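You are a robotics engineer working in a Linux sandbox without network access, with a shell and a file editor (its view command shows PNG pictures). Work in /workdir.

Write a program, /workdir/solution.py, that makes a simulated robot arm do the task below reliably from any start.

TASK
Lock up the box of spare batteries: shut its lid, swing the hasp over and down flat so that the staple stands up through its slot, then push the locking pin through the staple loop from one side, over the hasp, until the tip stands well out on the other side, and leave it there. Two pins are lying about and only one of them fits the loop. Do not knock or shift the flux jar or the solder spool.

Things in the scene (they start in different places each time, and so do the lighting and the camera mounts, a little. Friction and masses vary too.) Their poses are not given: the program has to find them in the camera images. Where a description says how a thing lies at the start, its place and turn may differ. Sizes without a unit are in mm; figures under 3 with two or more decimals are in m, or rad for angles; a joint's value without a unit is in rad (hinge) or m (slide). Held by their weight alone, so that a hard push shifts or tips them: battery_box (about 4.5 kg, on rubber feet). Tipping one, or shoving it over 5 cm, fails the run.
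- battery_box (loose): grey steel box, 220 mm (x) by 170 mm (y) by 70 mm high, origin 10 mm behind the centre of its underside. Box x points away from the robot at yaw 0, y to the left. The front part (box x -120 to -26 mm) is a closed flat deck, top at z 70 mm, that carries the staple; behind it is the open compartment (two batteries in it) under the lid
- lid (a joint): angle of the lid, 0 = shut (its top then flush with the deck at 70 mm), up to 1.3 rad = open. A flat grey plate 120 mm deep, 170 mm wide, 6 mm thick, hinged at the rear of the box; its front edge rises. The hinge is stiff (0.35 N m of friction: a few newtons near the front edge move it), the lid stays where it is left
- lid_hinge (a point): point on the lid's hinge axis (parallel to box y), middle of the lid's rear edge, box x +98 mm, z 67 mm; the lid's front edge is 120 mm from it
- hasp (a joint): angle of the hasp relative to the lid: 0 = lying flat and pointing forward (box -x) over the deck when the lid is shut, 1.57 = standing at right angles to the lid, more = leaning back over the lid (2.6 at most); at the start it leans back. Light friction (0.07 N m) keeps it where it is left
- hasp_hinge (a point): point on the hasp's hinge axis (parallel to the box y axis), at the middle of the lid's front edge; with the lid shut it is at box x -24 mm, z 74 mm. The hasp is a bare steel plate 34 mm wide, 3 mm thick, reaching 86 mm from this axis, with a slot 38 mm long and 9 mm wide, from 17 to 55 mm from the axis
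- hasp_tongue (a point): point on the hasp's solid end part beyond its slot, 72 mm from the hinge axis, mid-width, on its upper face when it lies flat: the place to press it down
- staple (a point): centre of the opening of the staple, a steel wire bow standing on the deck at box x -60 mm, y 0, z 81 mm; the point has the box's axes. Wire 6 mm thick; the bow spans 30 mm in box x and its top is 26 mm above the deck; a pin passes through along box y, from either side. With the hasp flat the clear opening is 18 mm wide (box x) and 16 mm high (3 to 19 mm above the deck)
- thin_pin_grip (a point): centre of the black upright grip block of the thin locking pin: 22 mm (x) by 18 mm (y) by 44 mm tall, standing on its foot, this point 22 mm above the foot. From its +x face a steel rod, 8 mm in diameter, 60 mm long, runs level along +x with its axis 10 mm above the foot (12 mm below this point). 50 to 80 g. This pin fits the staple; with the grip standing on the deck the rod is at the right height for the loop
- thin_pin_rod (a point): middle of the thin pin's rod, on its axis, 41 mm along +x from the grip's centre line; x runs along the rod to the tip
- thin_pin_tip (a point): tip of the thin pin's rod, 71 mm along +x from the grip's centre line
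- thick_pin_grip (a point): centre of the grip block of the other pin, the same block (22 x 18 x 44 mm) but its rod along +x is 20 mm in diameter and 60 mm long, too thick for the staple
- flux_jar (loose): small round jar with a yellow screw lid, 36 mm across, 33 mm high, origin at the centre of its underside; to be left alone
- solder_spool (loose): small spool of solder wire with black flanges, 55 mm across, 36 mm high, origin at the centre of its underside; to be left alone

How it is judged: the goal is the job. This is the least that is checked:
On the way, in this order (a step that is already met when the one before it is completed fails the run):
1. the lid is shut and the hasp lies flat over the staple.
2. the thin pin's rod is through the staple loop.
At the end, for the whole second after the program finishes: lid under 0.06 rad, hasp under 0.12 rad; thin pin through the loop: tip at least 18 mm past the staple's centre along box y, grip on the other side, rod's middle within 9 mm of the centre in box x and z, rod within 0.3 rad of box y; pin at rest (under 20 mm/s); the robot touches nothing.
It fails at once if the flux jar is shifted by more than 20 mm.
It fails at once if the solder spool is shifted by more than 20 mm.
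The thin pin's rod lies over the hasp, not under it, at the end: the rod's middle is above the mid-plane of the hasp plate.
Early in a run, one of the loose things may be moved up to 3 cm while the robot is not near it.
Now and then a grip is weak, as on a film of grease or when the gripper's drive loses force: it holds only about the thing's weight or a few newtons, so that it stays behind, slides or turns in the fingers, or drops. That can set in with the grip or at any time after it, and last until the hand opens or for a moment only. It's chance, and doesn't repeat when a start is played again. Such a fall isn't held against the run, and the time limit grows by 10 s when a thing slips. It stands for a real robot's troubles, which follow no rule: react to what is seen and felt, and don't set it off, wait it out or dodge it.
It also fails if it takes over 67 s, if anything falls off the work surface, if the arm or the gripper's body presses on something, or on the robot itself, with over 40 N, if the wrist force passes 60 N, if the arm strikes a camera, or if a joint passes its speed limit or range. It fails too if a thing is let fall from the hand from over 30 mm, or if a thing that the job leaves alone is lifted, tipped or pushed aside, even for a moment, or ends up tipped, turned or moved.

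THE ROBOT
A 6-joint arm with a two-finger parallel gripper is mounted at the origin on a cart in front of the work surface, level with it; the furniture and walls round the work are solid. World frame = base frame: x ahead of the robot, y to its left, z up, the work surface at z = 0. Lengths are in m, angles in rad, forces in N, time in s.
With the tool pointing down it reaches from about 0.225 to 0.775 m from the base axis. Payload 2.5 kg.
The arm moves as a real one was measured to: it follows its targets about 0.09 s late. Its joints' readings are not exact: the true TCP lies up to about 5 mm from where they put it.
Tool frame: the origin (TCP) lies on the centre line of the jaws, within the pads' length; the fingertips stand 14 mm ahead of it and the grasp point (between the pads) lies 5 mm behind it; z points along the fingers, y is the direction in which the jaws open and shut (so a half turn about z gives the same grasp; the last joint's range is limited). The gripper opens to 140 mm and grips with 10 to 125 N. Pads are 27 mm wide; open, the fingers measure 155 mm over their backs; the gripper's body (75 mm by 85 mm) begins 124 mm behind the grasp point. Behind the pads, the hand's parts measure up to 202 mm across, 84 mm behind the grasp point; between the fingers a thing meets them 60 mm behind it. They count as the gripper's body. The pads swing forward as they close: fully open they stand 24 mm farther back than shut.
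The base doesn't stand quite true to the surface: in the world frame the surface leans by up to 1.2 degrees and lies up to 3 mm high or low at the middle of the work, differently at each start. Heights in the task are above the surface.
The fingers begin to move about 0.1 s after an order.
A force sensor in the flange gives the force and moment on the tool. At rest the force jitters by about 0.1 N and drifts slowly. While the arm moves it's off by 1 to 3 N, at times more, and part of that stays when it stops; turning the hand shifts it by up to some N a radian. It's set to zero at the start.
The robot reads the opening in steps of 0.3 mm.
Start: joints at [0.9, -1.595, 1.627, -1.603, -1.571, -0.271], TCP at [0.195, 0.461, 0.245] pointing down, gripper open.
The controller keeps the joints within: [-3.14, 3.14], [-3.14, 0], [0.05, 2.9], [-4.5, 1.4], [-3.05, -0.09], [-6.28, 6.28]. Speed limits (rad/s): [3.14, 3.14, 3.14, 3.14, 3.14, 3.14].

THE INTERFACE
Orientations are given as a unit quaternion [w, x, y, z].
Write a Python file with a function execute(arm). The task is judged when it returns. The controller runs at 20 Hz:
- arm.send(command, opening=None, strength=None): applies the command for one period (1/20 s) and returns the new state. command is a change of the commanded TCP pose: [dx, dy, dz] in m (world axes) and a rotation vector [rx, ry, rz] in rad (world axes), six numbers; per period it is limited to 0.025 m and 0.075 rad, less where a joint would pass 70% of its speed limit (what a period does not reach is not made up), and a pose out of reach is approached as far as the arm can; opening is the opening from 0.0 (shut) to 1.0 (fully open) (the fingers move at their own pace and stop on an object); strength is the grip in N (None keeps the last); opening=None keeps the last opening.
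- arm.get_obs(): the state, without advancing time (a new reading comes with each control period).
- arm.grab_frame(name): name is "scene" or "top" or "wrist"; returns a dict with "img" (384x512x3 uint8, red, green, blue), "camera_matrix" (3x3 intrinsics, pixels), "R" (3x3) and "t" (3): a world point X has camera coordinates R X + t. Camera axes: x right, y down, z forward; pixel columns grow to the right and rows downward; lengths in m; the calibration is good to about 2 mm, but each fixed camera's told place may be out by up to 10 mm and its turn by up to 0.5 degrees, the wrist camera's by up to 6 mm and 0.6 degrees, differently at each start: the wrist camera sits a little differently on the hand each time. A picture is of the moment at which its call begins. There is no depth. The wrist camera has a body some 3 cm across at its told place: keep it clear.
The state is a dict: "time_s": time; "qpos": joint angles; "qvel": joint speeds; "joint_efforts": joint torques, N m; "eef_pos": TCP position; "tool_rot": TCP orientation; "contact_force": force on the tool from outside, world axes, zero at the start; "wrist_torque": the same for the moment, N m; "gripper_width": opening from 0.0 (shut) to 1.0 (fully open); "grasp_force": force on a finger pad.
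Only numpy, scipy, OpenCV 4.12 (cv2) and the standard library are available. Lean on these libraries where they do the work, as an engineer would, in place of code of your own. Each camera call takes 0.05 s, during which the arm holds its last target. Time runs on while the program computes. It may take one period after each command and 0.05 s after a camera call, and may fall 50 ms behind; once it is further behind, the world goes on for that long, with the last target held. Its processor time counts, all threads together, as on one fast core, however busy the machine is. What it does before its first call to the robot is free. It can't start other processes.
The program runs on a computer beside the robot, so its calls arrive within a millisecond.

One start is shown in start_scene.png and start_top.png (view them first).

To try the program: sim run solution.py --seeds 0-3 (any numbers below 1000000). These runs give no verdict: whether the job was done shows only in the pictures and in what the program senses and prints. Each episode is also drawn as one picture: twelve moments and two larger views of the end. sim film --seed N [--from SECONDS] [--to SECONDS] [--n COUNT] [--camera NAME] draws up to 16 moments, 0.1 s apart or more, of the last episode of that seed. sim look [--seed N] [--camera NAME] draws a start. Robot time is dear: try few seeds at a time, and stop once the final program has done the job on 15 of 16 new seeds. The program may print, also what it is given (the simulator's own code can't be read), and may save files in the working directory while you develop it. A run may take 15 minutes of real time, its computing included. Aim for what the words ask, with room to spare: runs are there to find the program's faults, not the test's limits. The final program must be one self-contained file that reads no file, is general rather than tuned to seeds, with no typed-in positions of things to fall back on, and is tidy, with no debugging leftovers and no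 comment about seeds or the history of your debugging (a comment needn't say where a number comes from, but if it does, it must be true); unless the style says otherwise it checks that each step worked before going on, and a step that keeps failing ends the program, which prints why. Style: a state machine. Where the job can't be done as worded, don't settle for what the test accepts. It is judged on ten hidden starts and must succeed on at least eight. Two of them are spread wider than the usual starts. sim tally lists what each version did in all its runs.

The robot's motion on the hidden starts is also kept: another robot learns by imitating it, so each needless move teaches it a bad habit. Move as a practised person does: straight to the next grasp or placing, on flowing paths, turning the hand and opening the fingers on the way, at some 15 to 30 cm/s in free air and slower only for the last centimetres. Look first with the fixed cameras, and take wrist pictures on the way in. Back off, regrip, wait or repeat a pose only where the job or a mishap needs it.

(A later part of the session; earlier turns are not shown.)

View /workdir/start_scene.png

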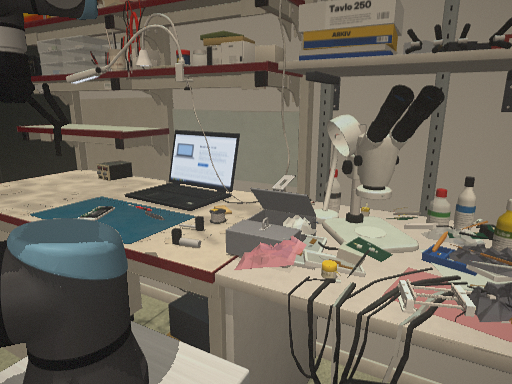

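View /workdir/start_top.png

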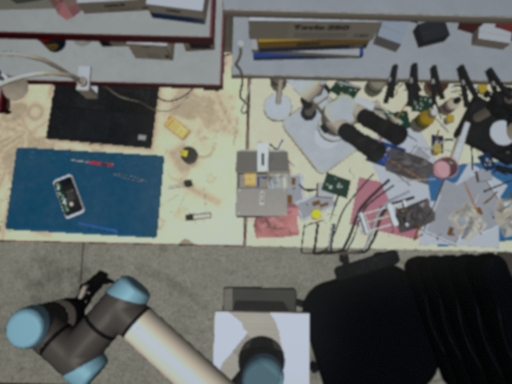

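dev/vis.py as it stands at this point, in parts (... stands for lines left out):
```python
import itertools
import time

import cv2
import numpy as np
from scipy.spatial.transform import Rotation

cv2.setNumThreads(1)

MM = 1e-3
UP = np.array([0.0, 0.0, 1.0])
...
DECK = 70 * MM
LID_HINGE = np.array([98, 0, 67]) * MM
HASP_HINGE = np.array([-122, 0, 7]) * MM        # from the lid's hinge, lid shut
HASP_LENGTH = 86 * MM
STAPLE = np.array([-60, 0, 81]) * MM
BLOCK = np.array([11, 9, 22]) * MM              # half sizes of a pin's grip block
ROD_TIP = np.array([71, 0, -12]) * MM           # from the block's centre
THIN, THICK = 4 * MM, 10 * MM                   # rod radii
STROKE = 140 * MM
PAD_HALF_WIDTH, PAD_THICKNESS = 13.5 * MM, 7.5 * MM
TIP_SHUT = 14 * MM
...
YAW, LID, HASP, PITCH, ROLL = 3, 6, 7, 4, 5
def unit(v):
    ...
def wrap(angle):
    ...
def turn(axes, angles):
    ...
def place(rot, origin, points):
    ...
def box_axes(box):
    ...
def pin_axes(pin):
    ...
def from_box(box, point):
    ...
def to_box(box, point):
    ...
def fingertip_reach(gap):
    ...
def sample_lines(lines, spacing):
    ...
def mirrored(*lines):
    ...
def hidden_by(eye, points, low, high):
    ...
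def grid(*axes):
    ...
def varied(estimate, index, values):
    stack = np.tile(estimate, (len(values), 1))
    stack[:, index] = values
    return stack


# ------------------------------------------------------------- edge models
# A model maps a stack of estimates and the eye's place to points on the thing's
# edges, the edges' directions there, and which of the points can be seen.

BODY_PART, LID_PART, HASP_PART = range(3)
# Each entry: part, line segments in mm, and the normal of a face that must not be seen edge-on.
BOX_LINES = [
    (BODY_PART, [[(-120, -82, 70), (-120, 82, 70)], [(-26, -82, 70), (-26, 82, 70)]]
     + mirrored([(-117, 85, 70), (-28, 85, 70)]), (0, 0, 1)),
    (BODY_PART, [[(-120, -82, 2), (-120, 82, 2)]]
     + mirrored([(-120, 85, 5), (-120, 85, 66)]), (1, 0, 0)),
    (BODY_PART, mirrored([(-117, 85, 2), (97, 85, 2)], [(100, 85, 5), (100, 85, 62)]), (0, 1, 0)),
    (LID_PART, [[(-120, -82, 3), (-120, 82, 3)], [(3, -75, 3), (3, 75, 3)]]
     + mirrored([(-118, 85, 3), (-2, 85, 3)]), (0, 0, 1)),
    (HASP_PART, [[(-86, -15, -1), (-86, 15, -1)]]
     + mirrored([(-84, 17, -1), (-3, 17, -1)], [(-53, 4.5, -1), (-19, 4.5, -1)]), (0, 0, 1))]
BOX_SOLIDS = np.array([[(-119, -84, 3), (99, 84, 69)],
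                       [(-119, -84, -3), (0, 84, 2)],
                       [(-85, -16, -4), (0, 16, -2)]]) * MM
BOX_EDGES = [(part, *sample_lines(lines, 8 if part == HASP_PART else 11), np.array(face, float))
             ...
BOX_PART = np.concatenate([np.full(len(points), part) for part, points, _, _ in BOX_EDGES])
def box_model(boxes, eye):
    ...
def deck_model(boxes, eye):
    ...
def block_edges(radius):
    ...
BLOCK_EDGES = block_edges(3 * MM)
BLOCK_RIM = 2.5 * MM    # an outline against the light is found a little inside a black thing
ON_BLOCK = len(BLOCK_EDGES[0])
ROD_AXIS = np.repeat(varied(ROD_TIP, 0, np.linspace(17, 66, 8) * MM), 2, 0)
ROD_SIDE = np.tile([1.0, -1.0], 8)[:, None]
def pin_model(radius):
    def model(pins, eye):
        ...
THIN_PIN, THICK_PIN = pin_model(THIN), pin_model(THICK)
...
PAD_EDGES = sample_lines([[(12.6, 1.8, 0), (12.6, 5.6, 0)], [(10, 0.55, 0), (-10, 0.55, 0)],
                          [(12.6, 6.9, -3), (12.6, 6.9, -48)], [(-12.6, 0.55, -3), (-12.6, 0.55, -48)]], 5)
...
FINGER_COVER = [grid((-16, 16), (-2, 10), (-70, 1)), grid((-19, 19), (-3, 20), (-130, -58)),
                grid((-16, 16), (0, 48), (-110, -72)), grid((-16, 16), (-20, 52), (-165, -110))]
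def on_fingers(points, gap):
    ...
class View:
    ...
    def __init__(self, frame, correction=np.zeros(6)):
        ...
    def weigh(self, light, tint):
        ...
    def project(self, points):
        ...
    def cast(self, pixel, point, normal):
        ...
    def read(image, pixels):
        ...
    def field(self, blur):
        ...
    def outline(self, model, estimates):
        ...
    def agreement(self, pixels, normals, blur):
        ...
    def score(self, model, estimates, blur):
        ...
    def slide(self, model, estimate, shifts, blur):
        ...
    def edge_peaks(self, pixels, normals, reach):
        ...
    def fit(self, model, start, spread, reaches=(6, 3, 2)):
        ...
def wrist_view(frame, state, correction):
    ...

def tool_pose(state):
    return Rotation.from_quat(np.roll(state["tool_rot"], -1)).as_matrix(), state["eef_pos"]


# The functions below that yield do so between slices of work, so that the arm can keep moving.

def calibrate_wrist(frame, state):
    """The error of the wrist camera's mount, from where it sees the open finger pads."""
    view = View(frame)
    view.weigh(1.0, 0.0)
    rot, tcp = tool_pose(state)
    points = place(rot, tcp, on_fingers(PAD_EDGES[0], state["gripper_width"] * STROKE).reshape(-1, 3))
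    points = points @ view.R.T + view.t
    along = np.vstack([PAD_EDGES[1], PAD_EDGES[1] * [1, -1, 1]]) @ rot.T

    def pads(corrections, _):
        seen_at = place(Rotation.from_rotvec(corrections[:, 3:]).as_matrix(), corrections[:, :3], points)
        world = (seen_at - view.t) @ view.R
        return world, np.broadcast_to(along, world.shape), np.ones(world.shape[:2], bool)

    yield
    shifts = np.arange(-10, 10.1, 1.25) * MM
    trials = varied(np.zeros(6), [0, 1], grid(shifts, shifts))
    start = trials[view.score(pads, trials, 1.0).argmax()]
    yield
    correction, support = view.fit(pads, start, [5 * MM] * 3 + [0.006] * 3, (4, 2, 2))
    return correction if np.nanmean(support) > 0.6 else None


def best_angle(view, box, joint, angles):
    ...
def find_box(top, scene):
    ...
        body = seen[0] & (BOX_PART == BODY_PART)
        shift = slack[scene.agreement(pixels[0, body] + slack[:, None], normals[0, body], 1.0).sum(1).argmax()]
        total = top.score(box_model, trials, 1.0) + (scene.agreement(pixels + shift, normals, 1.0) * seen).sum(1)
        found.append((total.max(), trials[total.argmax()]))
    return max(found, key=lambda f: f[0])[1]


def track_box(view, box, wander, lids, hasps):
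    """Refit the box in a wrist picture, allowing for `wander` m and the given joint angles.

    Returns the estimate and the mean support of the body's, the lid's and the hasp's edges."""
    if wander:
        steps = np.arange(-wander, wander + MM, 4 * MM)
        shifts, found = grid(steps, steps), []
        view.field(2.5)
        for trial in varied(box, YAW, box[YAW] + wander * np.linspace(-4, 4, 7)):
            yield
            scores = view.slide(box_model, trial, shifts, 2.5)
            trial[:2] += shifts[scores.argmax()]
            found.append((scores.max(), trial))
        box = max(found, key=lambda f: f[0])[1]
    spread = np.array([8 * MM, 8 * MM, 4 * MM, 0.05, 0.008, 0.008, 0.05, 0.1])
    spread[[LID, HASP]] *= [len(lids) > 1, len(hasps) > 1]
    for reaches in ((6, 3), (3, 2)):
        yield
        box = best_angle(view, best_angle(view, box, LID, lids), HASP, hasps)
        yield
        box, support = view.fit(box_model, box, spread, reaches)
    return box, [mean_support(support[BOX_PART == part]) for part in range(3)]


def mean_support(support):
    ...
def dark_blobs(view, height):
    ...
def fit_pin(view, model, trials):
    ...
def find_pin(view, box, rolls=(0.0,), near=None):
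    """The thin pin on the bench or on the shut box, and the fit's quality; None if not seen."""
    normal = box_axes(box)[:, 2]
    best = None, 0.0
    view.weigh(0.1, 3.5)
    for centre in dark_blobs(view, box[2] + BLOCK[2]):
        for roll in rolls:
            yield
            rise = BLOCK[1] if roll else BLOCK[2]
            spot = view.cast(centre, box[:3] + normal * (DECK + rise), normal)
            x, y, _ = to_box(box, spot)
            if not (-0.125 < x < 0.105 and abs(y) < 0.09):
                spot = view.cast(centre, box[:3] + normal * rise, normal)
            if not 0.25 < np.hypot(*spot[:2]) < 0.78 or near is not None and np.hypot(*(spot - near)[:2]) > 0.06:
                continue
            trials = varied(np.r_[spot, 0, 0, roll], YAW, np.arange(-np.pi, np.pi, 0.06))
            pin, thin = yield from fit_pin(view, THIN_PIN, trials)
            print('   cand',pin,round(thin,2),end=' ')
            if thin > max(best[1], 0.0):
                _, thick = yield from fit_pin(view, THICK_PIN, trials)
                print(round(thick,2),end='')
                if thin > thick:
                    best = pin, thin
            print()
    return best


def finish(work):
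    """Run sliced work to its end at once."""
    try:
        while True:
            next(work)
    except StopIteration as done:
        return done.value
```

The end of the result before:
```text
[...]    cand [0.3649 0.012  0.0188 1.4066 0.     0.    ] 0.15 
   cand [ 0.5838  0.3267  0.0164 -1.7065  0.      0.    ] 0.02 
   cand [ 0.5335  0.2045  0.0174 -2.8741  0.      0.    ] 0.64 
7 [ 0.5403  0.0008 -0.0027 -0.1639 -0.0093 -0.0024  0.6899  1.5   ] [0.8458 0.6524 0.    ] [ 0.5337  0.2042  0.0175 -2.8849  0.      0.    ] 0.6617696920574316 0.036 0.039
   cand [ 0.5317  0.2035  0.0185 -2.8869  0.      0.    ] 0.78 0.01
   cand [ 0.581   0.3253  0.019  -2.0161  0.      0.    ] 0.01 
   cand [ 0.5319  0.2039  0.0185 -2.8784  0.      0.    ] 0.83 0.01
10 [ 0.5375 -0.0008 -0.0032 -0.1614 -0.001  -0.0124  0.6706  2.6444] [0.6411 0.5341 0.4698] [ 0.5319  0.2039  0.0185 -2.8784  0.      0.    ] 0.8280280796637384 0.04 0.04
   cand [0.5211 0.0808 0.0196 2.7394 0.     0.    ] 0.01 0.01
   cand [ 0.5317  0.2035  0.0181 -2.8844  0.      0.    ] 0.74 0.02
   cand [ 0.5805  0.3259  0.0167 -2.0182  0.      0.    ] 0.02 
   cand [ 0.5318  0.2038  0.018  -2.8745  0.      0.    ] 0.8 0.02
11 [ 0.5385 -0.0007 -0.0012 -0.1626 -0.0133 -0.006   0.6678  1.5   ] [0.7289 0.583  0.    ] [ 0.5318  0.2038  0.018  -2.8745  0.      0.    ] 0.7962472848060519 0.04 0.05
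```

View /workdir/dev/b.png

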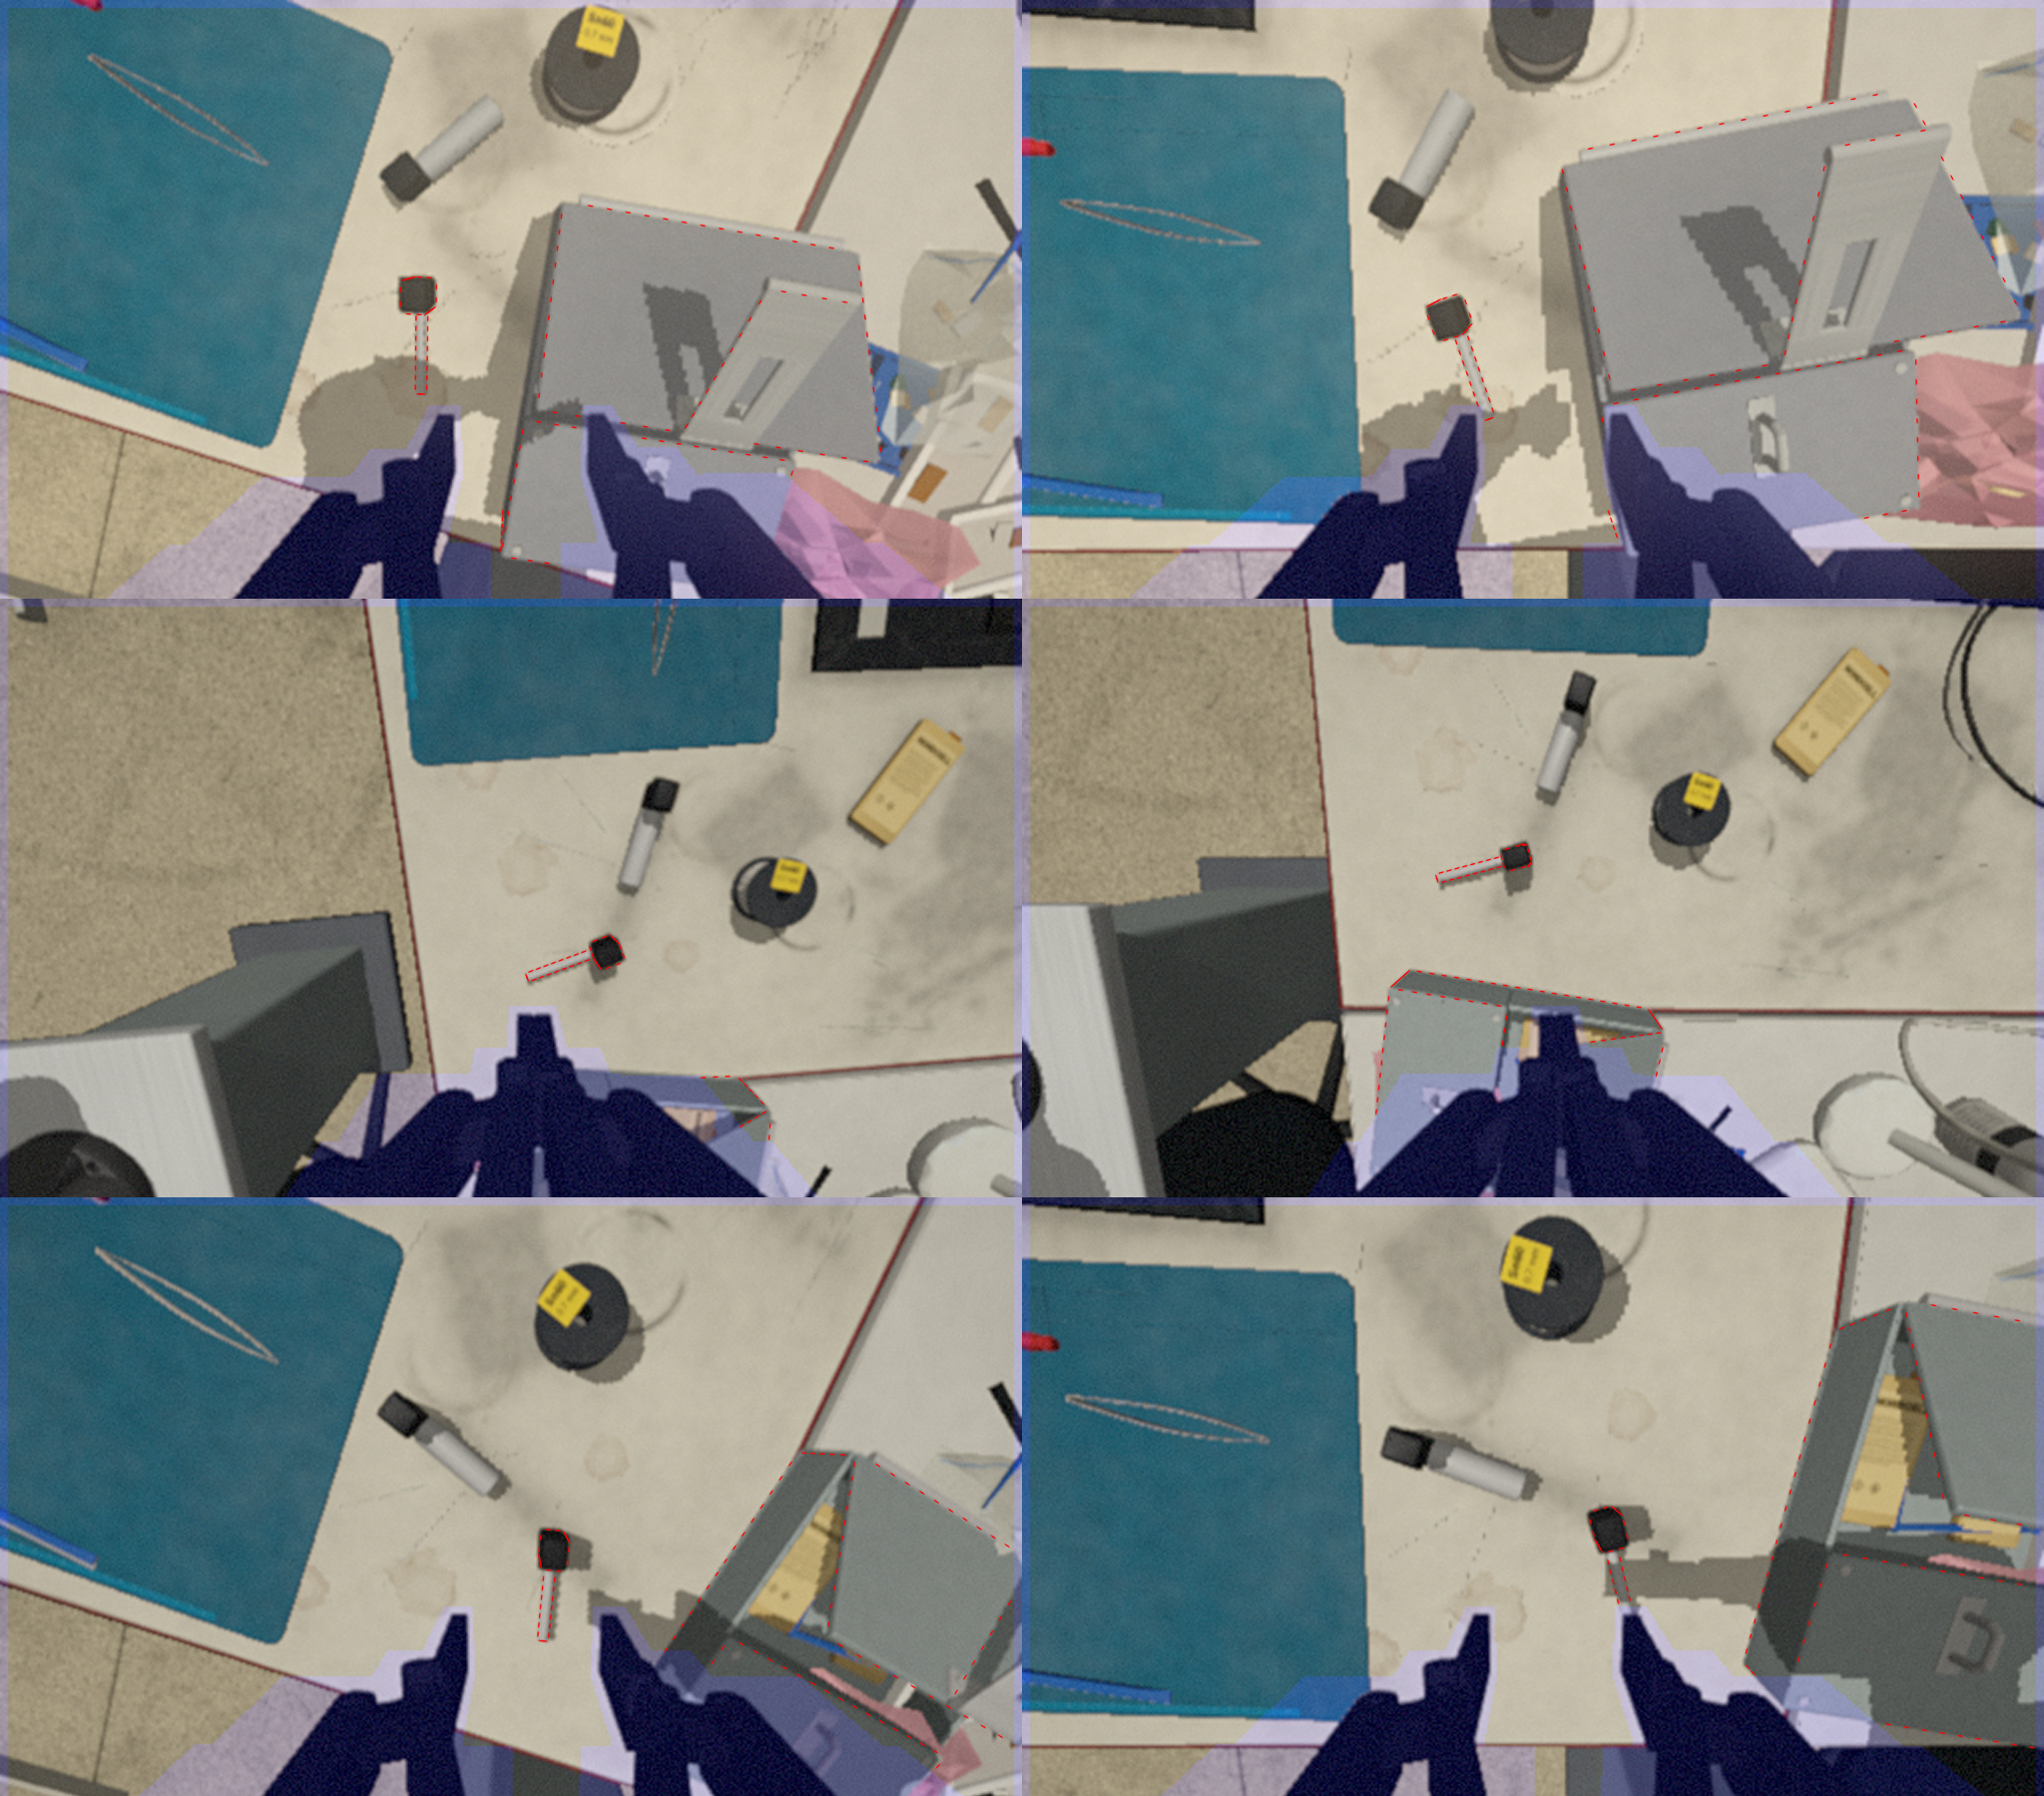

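```bash
cd /workdir/dev; python3 - <<'E'
s=open('vis.py').read()
s=s.replace("import itertools\nimport time\n",'''"""Lock the battery box: shut the lid, swing the hasp down, push the thin pin through the staple.

A state machine (class Job). The fixed cameras find the box; wrist pictures taken on the
move refine it and find the pin, by fitting the things' edges; touch gives the heights.
"""
import time
from collections import Counter, deque
''')
s=s.replace("            print('   cand',pin,round(thin,2),end=' ')\n","").replace("                print(round(thick,2),end='')\n","").replace("            print()\n","")
s=s.replace("max(best[1], 0.0)","max(best[1], 0.25)").replace("view.weigh(0.1, 3.5)","view.weigh(0.12, 5.0)")
s=s[:s.index("def finish(work)")]
s+='''def check_pin(view, pin):
    """Refit the thin pin where it should be; the estimate, and whether it is really there."""
    view.weigh(0.8, 3.0)
    yield
    fitted, support = view.fit(THIN_PIN, pin, [4 * MM, 3 * MM, 0, 0.03, 0, 0], (5, 3, 2))
    there = mean_support(support[ON_BLOCK:-2]) > 0.4 and np.nanmean(support) > 0.45
    return fitted, there


def rod_tip(pin):
    return pin[:3] + pin_axes(pin) @ ROD_TIP


# ------------------------------------------------------------------ motion

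PERIOD = 0.05
FAST, SLOW, FEEL = 0.26, 0.11, 0.015    # m/s: free air, working, feeling for contact
TURN_RATE = 1.4
BUMP = 30.0                             # N: a force that no step calls for
SMOOTHING = np.hanning(10)[1:-1] / np.hanning(10).sum()
POINT_DOWN = np.diag([1.0, -1.0, -1.0])


class Mishap(Exception):
    """A step did not work; `then` is the state that deals with it."""

    def __init__(self, why, then):
        super().__init__(why)
        self.then = then


def hand_axes(pose):
    """The hand's axes with z up and x towards the camera's side."""
    return turn("zxy", pose[3:6])


class Hand:
    """Moves the hand along a route of poses [x, y, z, yaw, tilt about x, tilt about y].

    The position is that of the shut fingertips. A lead point runs along the route and the
    command is its moving average, so corners are rounded and a route can be changed on the way."""

    def __init__(self, arm):
        self.arm = arm
        self.state = arm.get_obs()
        rot, tcp = tool_pose(self.state)
        self.pose = np.r_[tcp + rot[:, 2] * TIP_SHUT, np.arctan2(rot[1, 0], rot[0, 0]), 0, 0]
        self.command = self.pose.copy()
        self.sent = rot, tcp
        self.forces = deque([self.state["contact_force"]], maxlen=5)
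        self.opening = self.strength = None
        self.halt()

    @property
    def gap(self):
        return self.state["gripper_width"] * STROKE

    def set_gap(self, gap, strength=None):
        self.opening, self.strength = gap / STROKE, strength

    def halt(self, pose=None):
        self.lead = np.array(self.command if pose is None else pose)
        self.trail = deque([self.lead] * len(SMOOTHING), maxlen=len(SMOOTHING))
        self.route = deque()

    def follow(self, *legs):
        """Replace the route by these (pose, speed) legs."""
        self.route = deque(legs)

    def near(self, pose, distance, angle=np.inf):
        return np.linalg.norm(self.pose[:3] - pose[:3]) < distance and abs(self.pose[YAW] - pose[YAW]) < angle

    def at_rest(self):
        return not self.route and np.allclose(self.trail[0], self.lead) and self.near(self.lead, 0.7 * MM, 0.01)

    def resting_force(self):
        return np.median(self.forces, 0)

    def tick(self):
        spare = PERIOD
        while self.route and spare > 0:
            goal, speed = self.route[0]
            way = goal - self.lead
            needed = max(np.linalg.norm(way[:3]) / speed, np.linalg.norm(way[3:]) / TURN_RATE)
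            if needed <= spare:
                self.lead = self.route.popleft()[0]
            else:
                self.lead = self.lead + way * spare / needed
            spare -= needed
        self.trail.append(self.lead)
        self.command = SMOOTHING @ np.array(self.trail)
        rot = hand_axes(self.command) @ POINT_DOWN
        tcp = self.command[:3] - rot[:, 2] * TIP_SHUT
        step = np.r_[tcp - self.sent[1], Rotation.from_matrix(rot @ self.sent[0].T).as_rotvec()]
        self.sent = rot, tcp
        self.read(self.arm.send(step, self.opening, self.strength))

    def read(self, state):
        self.state = state
        self.forces.append(state["contact_force"])
        rot, tcp = tool_pose(state)
        yaw = self.command[YAW] + wrap(np.arctan2(rot[1, 0], rot[0, 0]) - self.command[YAW])
        self.pose = np.r_[tcp + rot[:, 2] * TIP_SHUT, yaw, self.command[4:]]

    def step(self):
        self.tick()
        if np.linalg.norm(self.state["contact_force"]) > BUMP:
            self.yield_to_contact()
            raise Mishap("the hand ran into something", "back_off")

    def yield_to_contact(self):
        """Stop where the hand is, which takes the load off."""
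        self.halt(self.pose + np.r_[0.3 * MM * unit(self.state["contact_force"]), 0, 0, 0])
        self.tick()

    def run(self, until=lambda: False):
        """Move until the condition holds (True) or the route has ended (False)."""
        deadline = self.state["time_s"] + 8
        while not until():
            if self.at_rest():
                return False
            if self.state["time_s"] > deadline:
                raise Mishap("the arm did not reach its target", "back_off")
            self.step()
        return True

    def feel(self, direction, force, until=lambda: False):
        """Move on until something pushes back along `direction`; where it did, or None."""
        base = self.resting_force()
        pushed = lambda: (self.state["contact_force"] - base) @ direction > force
        if not (self.run(lambda: pushed() or until()) and pushed()):
            return None
        touch = self.pose.copy()
        self.yield_to_contact()
        return touch

    def wait(self, until, seconds):
        for _ in range(round(seconds / PERIOD)):
            if until():
                return True
            self.step()
        return until()

    def meanwhile(self, work):
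        """Do sliced work in the spare time of each period, while the arm moves on."""
        while True:
            start = time.process_time()
            try:
                while time.process_time() - start < 0.5 * PERIOD:
                    next(work)
            except StopIteration as done:
                self.step()
                return done.value
            self.step()


# --------------------------------------------------------------------- job

FINGER_HALF = 7.5 * MM      # half the thickness of the shut fingertips
REACH_X = 0.68              # beyond this the wrist leans back, clear of the shelves
VIEW_HEIGHT = 0.225         # over the open lid and its hasp
GRIP_FORCE = 40.0
LIDS, HASPS = np.arange(0, 1.31, 0.04), np.arange(0, 2.61, 0.05)
ON_ITS_SIDES = (0.0, np.pi / 2, -np.pi / 2)
TRIES, TIME_LIMIT = 4, 62.0


def swept(hinge, radius, rise, angle):
    """A point on a plate that is hinged along box y and points to box -x at angle 0."""
    c, s = np.cos(angle), np.sin(angle)
    return hinge + [rise * s - radius * c, 0, rise * c + radius * s]


class Job:
    """Each state is a method that returns the next state's name or raises a Mishap."""

    def __init__(self, arm):
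        self.arm = arm
        self.hand = Hand(arm)
        self.mount = np.zeros(6)    # error of the wrist camera's mount
        self.box = None
        self.pin = None             # the thin pin where it last lay
        self.held = None            # the thin pin in the hand's axes, while it is held
        self.rolls = (0.0,)         # how the pin may be lying
        self.side = 1               # the side of the box, along its y, that the hand works from
        self.yaw = 0.0              # the hand's yaw at the box
        self.hasp_down = False

    def run(self):
        state, failures = "look", Counter()
        while state != "done":
            if self.hand.state["time_s"] > TIME_LIMIT:
                print(f"Stopped before '{state}': out of time.")
                return
            try:
                state = getattr(self, state)()
            except Mishap as mishap:
                failures[state] += 1
                if failures[state] >= TRIES:
                    print(f"Stopped: '{state}' failed {TRIES} times; at last {mishap}.")
                    return
                print(f"{state}: {mishap}; next: {mishap.then}")
                state = mishap.then
        print(f"Locked after {self.hand.state['time_s']:.1f} s.")

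    # ---- helpers

    def picture(self):
        state = self.hand.state
        return wrist_view(self.arm.grab_frame("wrist"), state, self.mount)

    def at_box(self, point):
        """The pose with the fingertips at a point of the box, jaws along box x."""
        position = from_box(self.box, np.asarray(point) * [1, self.side, 1])
        lean = max(0.0, position[0] - REACH_X) / 0.35
        return np.r_[position, self.across_box(), self.box[4], self.box[5] - lean]

    def across_box(self):
        return self.box[YAW] - self.side * np.pi / 2

    def above(self, pose, height):
        """The pose moved straight up or down to a height over the bench."""
        return pose + np.r_[0, 0, height - to_box(self.box, pose[:3])[2], 0, 0, 0]

    def height(self, pose):
        return to_box(self.box, pose[:3])[2]

    def distance_to_box(self, position):
        x, y, _ = to_box(self.box, position)
        return np.hypot(max(abs(x + 0.01) - 0.11, 0), max(abs(y) - 0.085, 0))

    def grasp_pose(self):
        """Fingertips low on the pin's block, jaws across the rod, camera over the rod."""
        yaw = self.across_box() + wrap(self.pin[YAW] - self.across_box())
        return np.r_[self.pin[:3] - UP * (5 if self.pin[ROLL] else 10) * MM, yaw, self.box[4:6]]

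    def grip_width(self):
        return 2 * (BLOCK[2] if self.pin[ROLL] else BLOCK[1])

    def grip_height(self):
        """Height of the fingertips over whatever the held pin rests on."""
        return (4 if self.pin[ROLL] else 12) * MM

    def in_hand(self, pin, pose):
        return np.r_[(pin[:3] - pose[:3]) @ hand_axes(pose), wrap(pin[YAW] - pose[YAW]), pin[4:]]

    def held_pin(self, pose):
        return np.r_[pose[:3] + hand_axes(pose) @ self.held[:3], pose[YAW] + self.held[YAW], self.held[4:]]

    def threading_pose(self, past, lift):
        """The pose that puts the held rod's tip `past` the staple's centre, `lift` off the deck."""
        pose = np.r_[0, 0, 0, self.across_box() - self.held[YAW], self.box[4:6]]
        pose[:3] = from_box(self.box, [STAPLE[0], -self.side * past, DECK]) - rod_tip(self.held_pin(pose))
        return self.above(pose, DECK + self.grip_height() + lift)

    def tip_past_staple(self, pin):
        """How far the rod's tip is through the loop; None if the rod is not in it."""
        tip = to_box(self.box, rod_tip(pin)) - STAPLE
        along = box_axes(self.box).T @ pin_axes(pin)[:, 0]
        past = tip[1] * np.sign(along[1])
        crossing = tip - along * past
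        inside = abs(along[1]) > 0.93 and 0 < past < 0.06 and abs(crossing[0]) < 8 * MM and abs(tip[2]) < 9 * MM
        return past if inside else None

    def pin_gone(self):
        return self.hand.gap < self.grip_width() - 6 * MM

    def keep_holding(self):
        if self.pin_gone():
            self.held = None
            raise Mishap("the pin slipped out of the fingers", "survey")

    def inspect_grip(self, view, pose):
        """Check in a picture taken at `pose` that the pin still sits straight in the fingers."""
        pin, there = self.hand.meanwhile(check_pin(view, self.held_pin(pose)))
        self.keep_holding()
        held = self.in_hand(pin, pose)
        if not there or np.linalg.norm(rod_tip(held) - rod_tip(self.held)) > 6 * MM:
            raise Mishap("the pin has shifted in the fingers", "set_down")
        self.held = held

    def let_go(self):
        width = self.hand.gap
        self.hand.set_gap(width + 22 * MM, GRIP_FORCE)
        self.hand.wait(lambda: self.hand.gap > width + 10 * MM, 1.0)
        self.held = None

    # ---- states

    def look(self):
        """Find the box with the fixed cameras."""
        top, scene = (View(self.arm.grab_frame(name)) for name in ("top", "scene"))
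        self.first_wrist_frame = self.arm.grab_frame("wrist"), self.hand.state
        self.box = find_box(top, scene)
        self.side = 1 if to_box(self.box, self.hand.pose[:3])[1] > 0 else -1
        return "go_in"

    def go_in(self):
        """Head for the box, shutting the fingers, and spot the pin on the way."""
        hand = self.hand
        goal = self.at_box([0.0, 0.13, VIEW_HEIGHT])
        length = np.linalg.norm(goal[:3] - hand.pose[:3])
        hand.set_gap(0.0, GRIP_FORCE)
        hand.follow((goal, FAST))
        mount = hand.meanwhile(calibrate_wrist(*self.first_wrist_frame))
        if mount is not None:
            self.mount = mount
        for share in (0.55, 0.3):
            if self.pin is None:
                hand.run(lambda: hand.near(goal, share * length) or not hand.route)
                self.pin, _ = hand.meanwhile(find_pin(self.picture(), self.box))
        return "size_up"

    def size_up(self):
        """Measure the box, its lid and its hasp from close by."""
        hand = self.hand
        goal = self.at_box([0.0, 0.13, VIEW_HEIGHT])
        onward = self.at_box([self.on_lid(self.box[LID] + 0.25)[0], 0.075, VIEW_HEIGHT - 0.01])
        hand.follow((goal, FAST), (onward, SLOW))
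        hand.run(lambda: hand.near(goal, 0.03) or not hand.route)
        lids = LIDS if self.retrying else LIDS[np.abs(LIDS - self.box[LID]) < 0.15]
        box, support = hand.meanwhile(track_box(self.picture(), self.box, 0.05, lids, HASPS))
        if support[BODY_PART] < 0.45:
            raise Mishap("the box is not where the fixed cameras showed it", "back_off")
        self.box = box
        return "shut_lid"

    def on_lid(self, angle):
        """Where the fingertips are when their front corner is on the lid, beside the hasp."""
        return swept(LID_HINGE, 105 * MM, 3 * MM, min(angle, 1.5)) + [FINGER_HALF, 55 * MM, 0]

    def shut_lid(self):
        """Push the lid down along its arc until it is felt to stop."""
        hand = self.hand
        angles = np.linspace(self.box[LID] + 0.25, 0.14, 10)
        hand.follow((self.at_box(self.on_lid(angles[0])), 0.2),
                    *[(self.at_box(self.on_lid(a)), SLOW) for a in angles[1:]],
                    (self.at_box(self.on_lid(0.06)), 0.05), (self.at_box(self.on_lid(-0.1)), FEEL))
        touch = hand.feel(UP, 10.0)
        if touch is None or abs(self.height(touch) - DECK) > 7 * MM:
            raise Mishap("the lid did not stop level with the deck", "back_off")
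        self.box[2] += self.height(touch) - DECK
        self.box[LID] = 0.0
        return "swing_hasp"

    def on_hasp(self, angle):
        """Where the fingertips are when they push the hasp, on its end while it leans back."""
        hinge = LID_HINGE + HASP_HINGE
        if angle > np.pi / 2:
            corner = swept(hinge, HASP_LENGTH, 2 * MM, angle) - UP * 18 * MM
        else:
            corner = swept(hinge, np.interp(angle, [0.3, 1.2], [78 * MM, 68 * MM]), -MM, angle)
        return corner + [FINGER_HALF, 0, 0]

    def swing_hasp(self):
        """Step behind the hasp, sweep it over the staple and press its tongue down."""
        hand = self.hand
        view = self.picture()
        behind = lambda: self.on_hasp(max(self.box[HASP], 1.7) + 0.1) + [14 * MM, 0, 0]
        hand.follow((self.at_box(behind() + [0, 50 * MM, 0]), 0.18))
        box, support = hand.meanwhile(track_box(view, self.box, 0.0, [0.0], HASPS, touched=True))
        if min(support[:HASP_PART]) < 0.35:
            raise Mishap("the lid does not look shut", "back_off")
        self.box = box
        angles = np.linspace(max(box[HASP], 1.7), 0.22, 16)
        hand.follow((self.at_box(behind() + [0, 45 * MM, 0]), 0.18), (self.at_box(behind() + [0, 5 * MM, 0]), 0.14),
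                    *[(self.at_box(self.on_hasp(a)), 0.13) for a in angles],
                    (self.at_box(self.on_hasp(0.09)), 0.05), (self.at_box(self.on_hasp(-0.08)), FEEL))
        hand.run(lambda: len(hand.route) < 3)
        touch = hand.feel(UP, 6.0)
        if touch is None or not -MM < self.height(touch) - DECK < 8 * MM:
            raise Mishap("the hasp did not go down flat", "back_off")
        return "check_hasp"

    def hover_pose(self):
        """Above and a little behind the pin, where the camera sees all of it."""
        grasp = self.grasp_pose()
        return grasp + np.r_[hand_axes(grasp) @ [-0.025, 0, 0.12], 0, 0, 0]

    def check_hasp(self):
        """Leave for the pin, and see on the way that the hasp lies over the staple."""
        hand = self.hand
        start = hand.pose.copy()
        clear = self.at_box(self.on_hasp(0.0) + [0, 0.015, 0.04])
        onward = self.at_box([0, 0.2, VIEW_HEIGHT]) if self.pin is None else self.hover_pose()
        hand.follow((clear, 0.2), (onward, FAST))
        hand.set_gap(2 * BLOCK[1] + 20 * MM)
        hand.run(lambda: not hand.near(start, 0.04))
        self.box[HASP] = 0.0
        box, support = hand.meanwhile(track_box(self.picture(), self.box, 0.0, [0.0], HASPS[[0, *range(10, 53)]],
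                                                touched=True))
        if box[HASP] > 0.3:
            raise Mishap("the hasp is still up", "back_off")
        self.box = box
        self.box[HASP] = 0.0
        self.hasp_down = True
        return "survey" if self.pin is None else "reach_pin"

    def reach_pin(self):
        """Come over the pin, turning the hand to suit, and measure where it lies now."""
        hand = self.hand
        hover, grasp = self.hover_pose(), self.grasp_pose()
        hand.set_gap(self.grip_width() + 20 * MM, GRIP_FORCE)
        hand.follow((hover, FAST), (grasp + [0, 0, 0.08, 0, 0, 0], SLOW))
        hand.run(lambda: hand.near(hover, 0.02, 0.5) or not hand.route and hand.near(hand.lead, 0.03))
        pin, _ = hand.meanwhile(find_pin(self.picture(), self.box, (self.pin[ROLL],), self.pin[:3]))
        if pin is None:
            raise Mishap("the pin is not where it was", "survey")
        self.pin = pin
        return "grasp_pin"

    def grasp_pin(self):
        """Go down round the pin's block and grip it."""
        hand = self.hand
        grasp = self.grasp_pose()
        grasp[YAW] = hand.lead[YAW] + wrap(grasp[YAW] - hand.lead[YAW])
        hand.follow((grasp + [0, 0, 0.06, 0, 0, 0], 0.2), (grasp + [0, 0, 0.015, 0, 0, 0], 0.16), (grasp, 0.07))
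        if hand.feel(UP, 8.0, lambda: hand.near(grasp, 3 * MM)) is not None:
            raise Mishap("the fingers met something on the way down", "survey")
        hand.set_gap(0.0, GRIP_FORCE)
        hand.wait(lambda: hand.state["grasp_force"] > 0.6 * GRIP_FORCE or self.pin_gone(), 0.9)
        if abs(hand.gap - self.grip_width()) > 3 * MM:
            self.let_go()
            raise Mishap("the fingers did not close on the pin's block", "survey")
        self.held = self.in_hand(self.pin, hand.pose)
        self.held[[1, YAW]] = 0.0       # the pads square the block up
        self.rolls = ON_ITS_SIDES
        if self.tip_past_staple(self.pin) is not None:
            self.side = -np.sign(np.sin(self.pin[YAW] - self.box[YAW]))
            return "push_pin"
        return "carry_pin"

    def carry_pin(self):
        """Lift the pin and bring it over the deck, rod pointing at the staple."""
        hand = self.hand
        start, goal = hand.lead, self.threading_pose(-15 * MM, 32 * MM)
        lifted = self.above(start, min(self.height(start) + 0.045, self.height(goal)))
        room = self.distance_to_box(start[:3]) - 0.085
        share = np.clip(room / np.linalg.norm(goal[:2] - start[:2]), 0, 0.4)
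        over = self.above(start + share * (goal - start), self.height(goal))
        hand.follow((lifted, 0.2), (over, FAST), (goal, FAST))
        hand.run(lambda: self.pin_gone() or not hand.near(start, 0.04))
        self.keep_holding()
        pose = hand.pose
        self.inspect_grip(self.picture(), pose)
        return "aim_pin"

    def aim_pin(self):
        """Line the rod up with the loop, both seen in one picture, and stand the pin on the deck."""
        hand = self.hand
        goal = self.threading_pose(-15 * MM, 32 * MM)
        hand.follow(*list(hand.route)[:-1], (goal, FAST), (self.threading_pose(-15 * MM, 16 * MM), 0.05))
        hand.run(lambda: self.pin_gone() or hand.near(goal, 0.02, 0.25))
        self.keep_holding()
        pose, view = hand.pose, self.picture()
        box, support = hand.meanwhile(track_box(view, self.box, 0.0, [0.0], [0.0], touched=True))
        self.inspect_grip(view, pose)
        if support[BODY_PART] < 0.35:
            raise Mishap("the box has moved", "set_down")
        self.box = box
        hand.follow((self.threading_pose(-11 * MM, 12 * MM), SLOW), (self.threading_pose(-11 * MM, 5 * MM), 0.05),
                    (self.threading_pose(-11 * MM, -5 * MM), FEEL))
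        touch = hand.feel(UP, 4.0, self.pin_gone)
        self.keep_holding()
        if touch is None or self.height(touch) > DECK + self.grip_height() + 8 * MM:
            raise Mishap("the pin does not stand firmly on the deck", "set_down")
        return "push_pin"

    def push_pin(self):
        """Slide the pin along just off the deck until its block is close to the hasp."""
        hand = self.hand
        start = hand.lead
        lift = self.height(start) - DECK - self.grip_height()
        now = self.tip_past_staple(self.held_pin(start)) or -11 * MM
        hand.follow((self.threading_pose(now + MM, lift + 0.8 * MM), 0.025),
                    (self.threading_pose(max(now + MM, 3 * MM), lift + 0.8 * MM), 0.03),
                    (self.threading_pose(38 * MM, lift + 0.6 * MM), 0.07))
        touch = hand.feel(-hand_axes(start)[:, 0], 8.0, self.pin_gone)
        self.keep_holding()
        if touch is not None and (self.tip_past_staple(self.held_pin(touch)) or 0) < 30 * MM:
            hand.follow((self.threading_pose(-15 * MM, lift + MM), 0.07))
            hand.run(lambda: not hand.route)
            raise Mishap("the rod caught on the staple", "set_down")
        return "release_pin"

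    def release_pin(self):
        """Let go, lift the hand clear and see that the pin stays through the loop."""
        hand = self.hand
        expected = self.held_pin(hand.pose)
        self.let_go()
        hand.follow((hand.lead + [0, 0, 0.075, 0, 0, 0], 0.2))
        hand.run(lambda: hand.near(hand.lead, 3 * MM) and not hand.route)
        pin, there = hand.meanwhile(check_pin(self.picture(), expected))
        if not there or (self.tip_past_staple(pin) or 0) < 26 * MM:
            raise Mishap("the pin is not seen well through the loop", "survey")
        return "done"

    # ---- states that follow a mishap

    def set_down(self):
        """Stand a pin that is badly held on a clear spot, with a light grip so that it rights itself."""
        hand = self.hand
        if self.distance_to_box(hand.pose[:3]) < 0.02 and self.height(hand.pose) > DECK:
            spot = self.at_box([0.045, 0.035, DECK + self.grip_height()])
        else:
            spot = self.grasp_pose()
        level = max(self.height(hand.pose), self.height(spot) + 0.035)
        hand.follow((self.above(hand.lead, level), SLOW), (self.above(spot, level), 0.15))
        hand.run(lambda: self.pin_gone() or not hand.route)
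        hand.set_gap(0.0, 10.0)
        hand.follow((spot + [0, 0, 0.012, 0, 0, 0], 0.05), (spot, 0.02))
        hand.feel(UP, 10.0, self.pin_gone)
        self.let_go()
        return "survey"

    def survey(self):
        """Look for the pin from above: here first, then along the bench beside the box."""
        hand = self.hand
        hand.halt() if hand.at_rest() else None
        here = self.above(hand.lead, max(self.height(hand.lead), 0.19))
        for goal in [here] + [self.at_box([-0.02, y, VIEW_HEIGHT]) for y in (0.2, 0.36, 0.07)]:
            hand.follow((goal, FAST))
            hand.run(lambda: not hand.route)
            hand.set_gap(2 * BLOCK[1] + 20 * MM, GRIP_FORCE)
            hand.run(lambda: hand.near(goal, 0.01))
            pin, _ = hand.meanwhile(find_pin(self.picture(), self.box, self.rolls))
            if pin is not None:
                self.pin = pin
                return "done" if (self.tip_past_staple(pin) or 0) > 26 * MM else "reach_pin"
        raise Mishap("the thin pin is nowhere to be seen", "survey")

    def back_off(self):
        """Rise clear after a bump or a step that failed, and take the work up again."""
        hand = self.hand
        if self.held is not None:
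            return "set_down"
        if self.hasp_down:
            return "survey"
        hand.follow((self.above(hand.lead, VIEW_HEIGHT), 0.15))
        hand.run(lambda: not hand.route)
        hand.set_gap(0.0, GRIP_FORCE)
        self.retrying = True
        return "size_up"


def execute(arm):
    Job(arm).run()
'''
s=s.replace("        self.yaw = 0.0              # the hand's yaw at the box\n","        self.first_wrist_frame = None\n        self.retrying = False\n")
s=s.replace("def track_box(view, box, wander, lids, hasps):","def track_box(view, box, wander, lids, hasps, touched=False):")
s=s.replace("8 * MM, 8 * MM, 4 * MM, 0.05","8 * MM, 8 * MM, (0.5 if touched else 4) * MM, 0.05")
s=s.replace("[(-85, -16, -4), (0, 16, -2)]]","[(-85, -16, -3.5), (0, 16, -1.5)]]")
open('../solution.py','w').write(s)
E
cat > dbg.py <<'E'
import sys,pickle,time,copy,numpy as np
sys.path.insert(0,'/workdir')
sys.dont_write_bytecode=True
import solution as S
np.set_printoptions(precision=4,suppress=True,linewidth=200)
class Proxy:
    def __init__(s,arm): s.a=arm;s.F=[];s.L=[];s.state='';s.fits=[];s.hook=None
    def get_obs(s): return s.a.get_obs()
    def send(s,c,o=None,f=None):
        if s.hook: c,o,f=s.hook(s,c,o,f)
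        r=s.a.send(c,o,f);s.L.append((s.state,np.array(c),o,r,s.job.hand.command.copy()));return r
    def grab_frame(s,n):
        ob=s.a.get_obs();f=s.a.grab_frame(n);s.F.append(dict(f,name=n,obs=ob,state=s.state));return f
def execute(arm,hook=None):
    P=Proxy(arm);P.hook=hook;job=P.job=S.Job(P)
    def wrapgen(name):
        g=getattr(S,name)
        def w(view,*a,**k):
            a0=copy.deepcopy(a);i=len(P.F)-1;t=arm.get_obs()['time_s']
            r=yield from g(view,*a,**k)
            P.fits.append((name,i,a0,k,copy.deepcopy(r)))
            print('    %s f%d t=%.2f+%.2f'%(name,i,t,arm.get_obs()['time_s']-t),*([np.array(x) if x is not None else x for x in r] if isinstance(r,tuple) else [r]))
            return r
        setattr(S,name,w)
    for n in('track_box','find_pin','check_pin','calibrate_wrist'): wrapgen(n)
    for n in 'look go_in size_up shut_lid swing_hasp check_hasp reach_pin grasp_pin carry_pin aim_pin push_pin release_pin set_down survey back_off'.split():
        def mk(n,f):
            def w():
                P.state=n;print('%.2f %s'%(job.hand.state['time_s'],n),job.box if n=='go_in' else job.held if n=='push_pin' else '');return f()
            return w
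        if hasattr(job,n): setattr(job,n,mk(n,getattr(job,n)))
    fe=job.hand.feel
    def feel(*a):
        r=fe(*a)
        if r is not None: print('    touch',S.to_box(job.box,r[:3])*1e3)
        return r
    job.hand.feel=feel
    try: job.run()
    finally:
        key='%04d'%int(1e4*(-P.F[0]['R'].T@P.F[0]['t'])[0]);print('key',key)
        pickle.dump(dict(F=P.F,L=P.L,fits=P.fits,mount=job.mount),open('/workdir/dev/d2/%s.pkl'%key,'wb'))
E
mkdir -p d2; cd ..; sim run dev/dbg.py --seeds 0-1
```

```text
seed 0: ran (9.8 s, 0.05 s of it while the program computed)
  peaks (forces smoothed over 0.04 s; joint_speed as a share of its limit): {'wrist_N': 38.34, 'joint_speed': 0.35}
  printed:
    0.00 look 
    0.00 go_in [ 0.5647  0.0204  0.     -0.1991  0.      0.      0.76    2.1   ]
        calibrate_wrist f2 t=0.20+0.00 [ 0.0015  0.0034 -0.0019 -0.0003 -0.0021 -0.0045]
        find_pin f3 t=1.50+0.05 [0.4429 0.1826 0.022  1.3223 0.     0.    ] 0.6239006021666521
    1.60 size_up 
        track_box f4 t=2.55+0.10 [ 0.5636  0.022   0.0001 -0.1919  0.0144 -0.0132  0.7548  2.1469] [0.7528 0.7996 0.4807]
    2.70 shut_lid 
        touch [ 1.4059 55.0167 75.4236]
    4.55 swing_hasp 
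        track_box f5 t=4.60+0.00 [ 0.5661  0.0217  0.0065 -0.1925  0.0046 -0.0316  0.      2.3085] [0.6573 0.5388 0.2587]
        touch [-94.114   0.002  75.616]
    7.55 check_hasp 
    check_hasp: the hand ran into something; next: back_off
    7.80 back_off 
    back_off: the hand ran into something; next: back_off
    8.10 back_off 
    back_off: the hand ran into something; next: back_off
    8.20 back_off 
    back_off: the hand ran into something; next: back_off
    8.30 back_off 
    Stopped: 'back_off' failed 4 times; at last the hand ran into something.
    key 3747
seed 1: ran (9.81 s, 0.06 s of it while the program computed)
  peaks (forces smoothed over 0.04 s; joint_speed as a share of its limit): {'wrist_N': 38.16, 'joint_speed': 0.35}
  printed:
    0.00 look 
    0.00 go_in [0.5274 0.1411 0.     0.185  0.     0.     0.62   2.1   ]
        calibrate_wrist f2 t=0.21+0.00 [-0.0043  0.0023 -0.001   0.0002 -0.0013 -0.0038]
        find_pin f3 t=1.36+0.05 [ 0.5488  0.3144  0.022  -2.8331  0.      0.    ] 0.444508817729234
    1.46 size_up 
        track_box f4 t=2.26+0.05 [ 0.5398  0.1296  0.0055  0.1794  0.0083 -0.0085  0.5576  2.036 ] [0.7182 0.7988 0.6327]
    2.36 shut_lid 
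        touch [ 0.7451 55.0009 67.8911]
    4.56 swing_hasp 
        track_box f5 t=4.61+0.05 [ 0.54    0.1301  0.0044  0.1834  0.0079 -0.0186  0.      2.0484] [0.7963 0.7129 0.6599]
        touch [-94.0663  -0.0487  75.2963]
    7.41 check_hasp 
    check_hasp: the hand ran into something; next: back_off
    7.71 back_off 
    back_off: the hand ran into something; next: back_off
    7.96 back_off 
    back_off: the hand ran into something; next: back_off
    8.06 back_off 
    back_off: the hand ran into something; next: back_off
    8.26 back_off 
    Stopped: 'back_off' failed 4 times; at last the hand ran into something.
    key 3927
seed 0 drawn, picture: /workdir/pics/film_17_0.png
seed 1 drawn, picture: /workdir/pics/film_17_1.png
2 run
```

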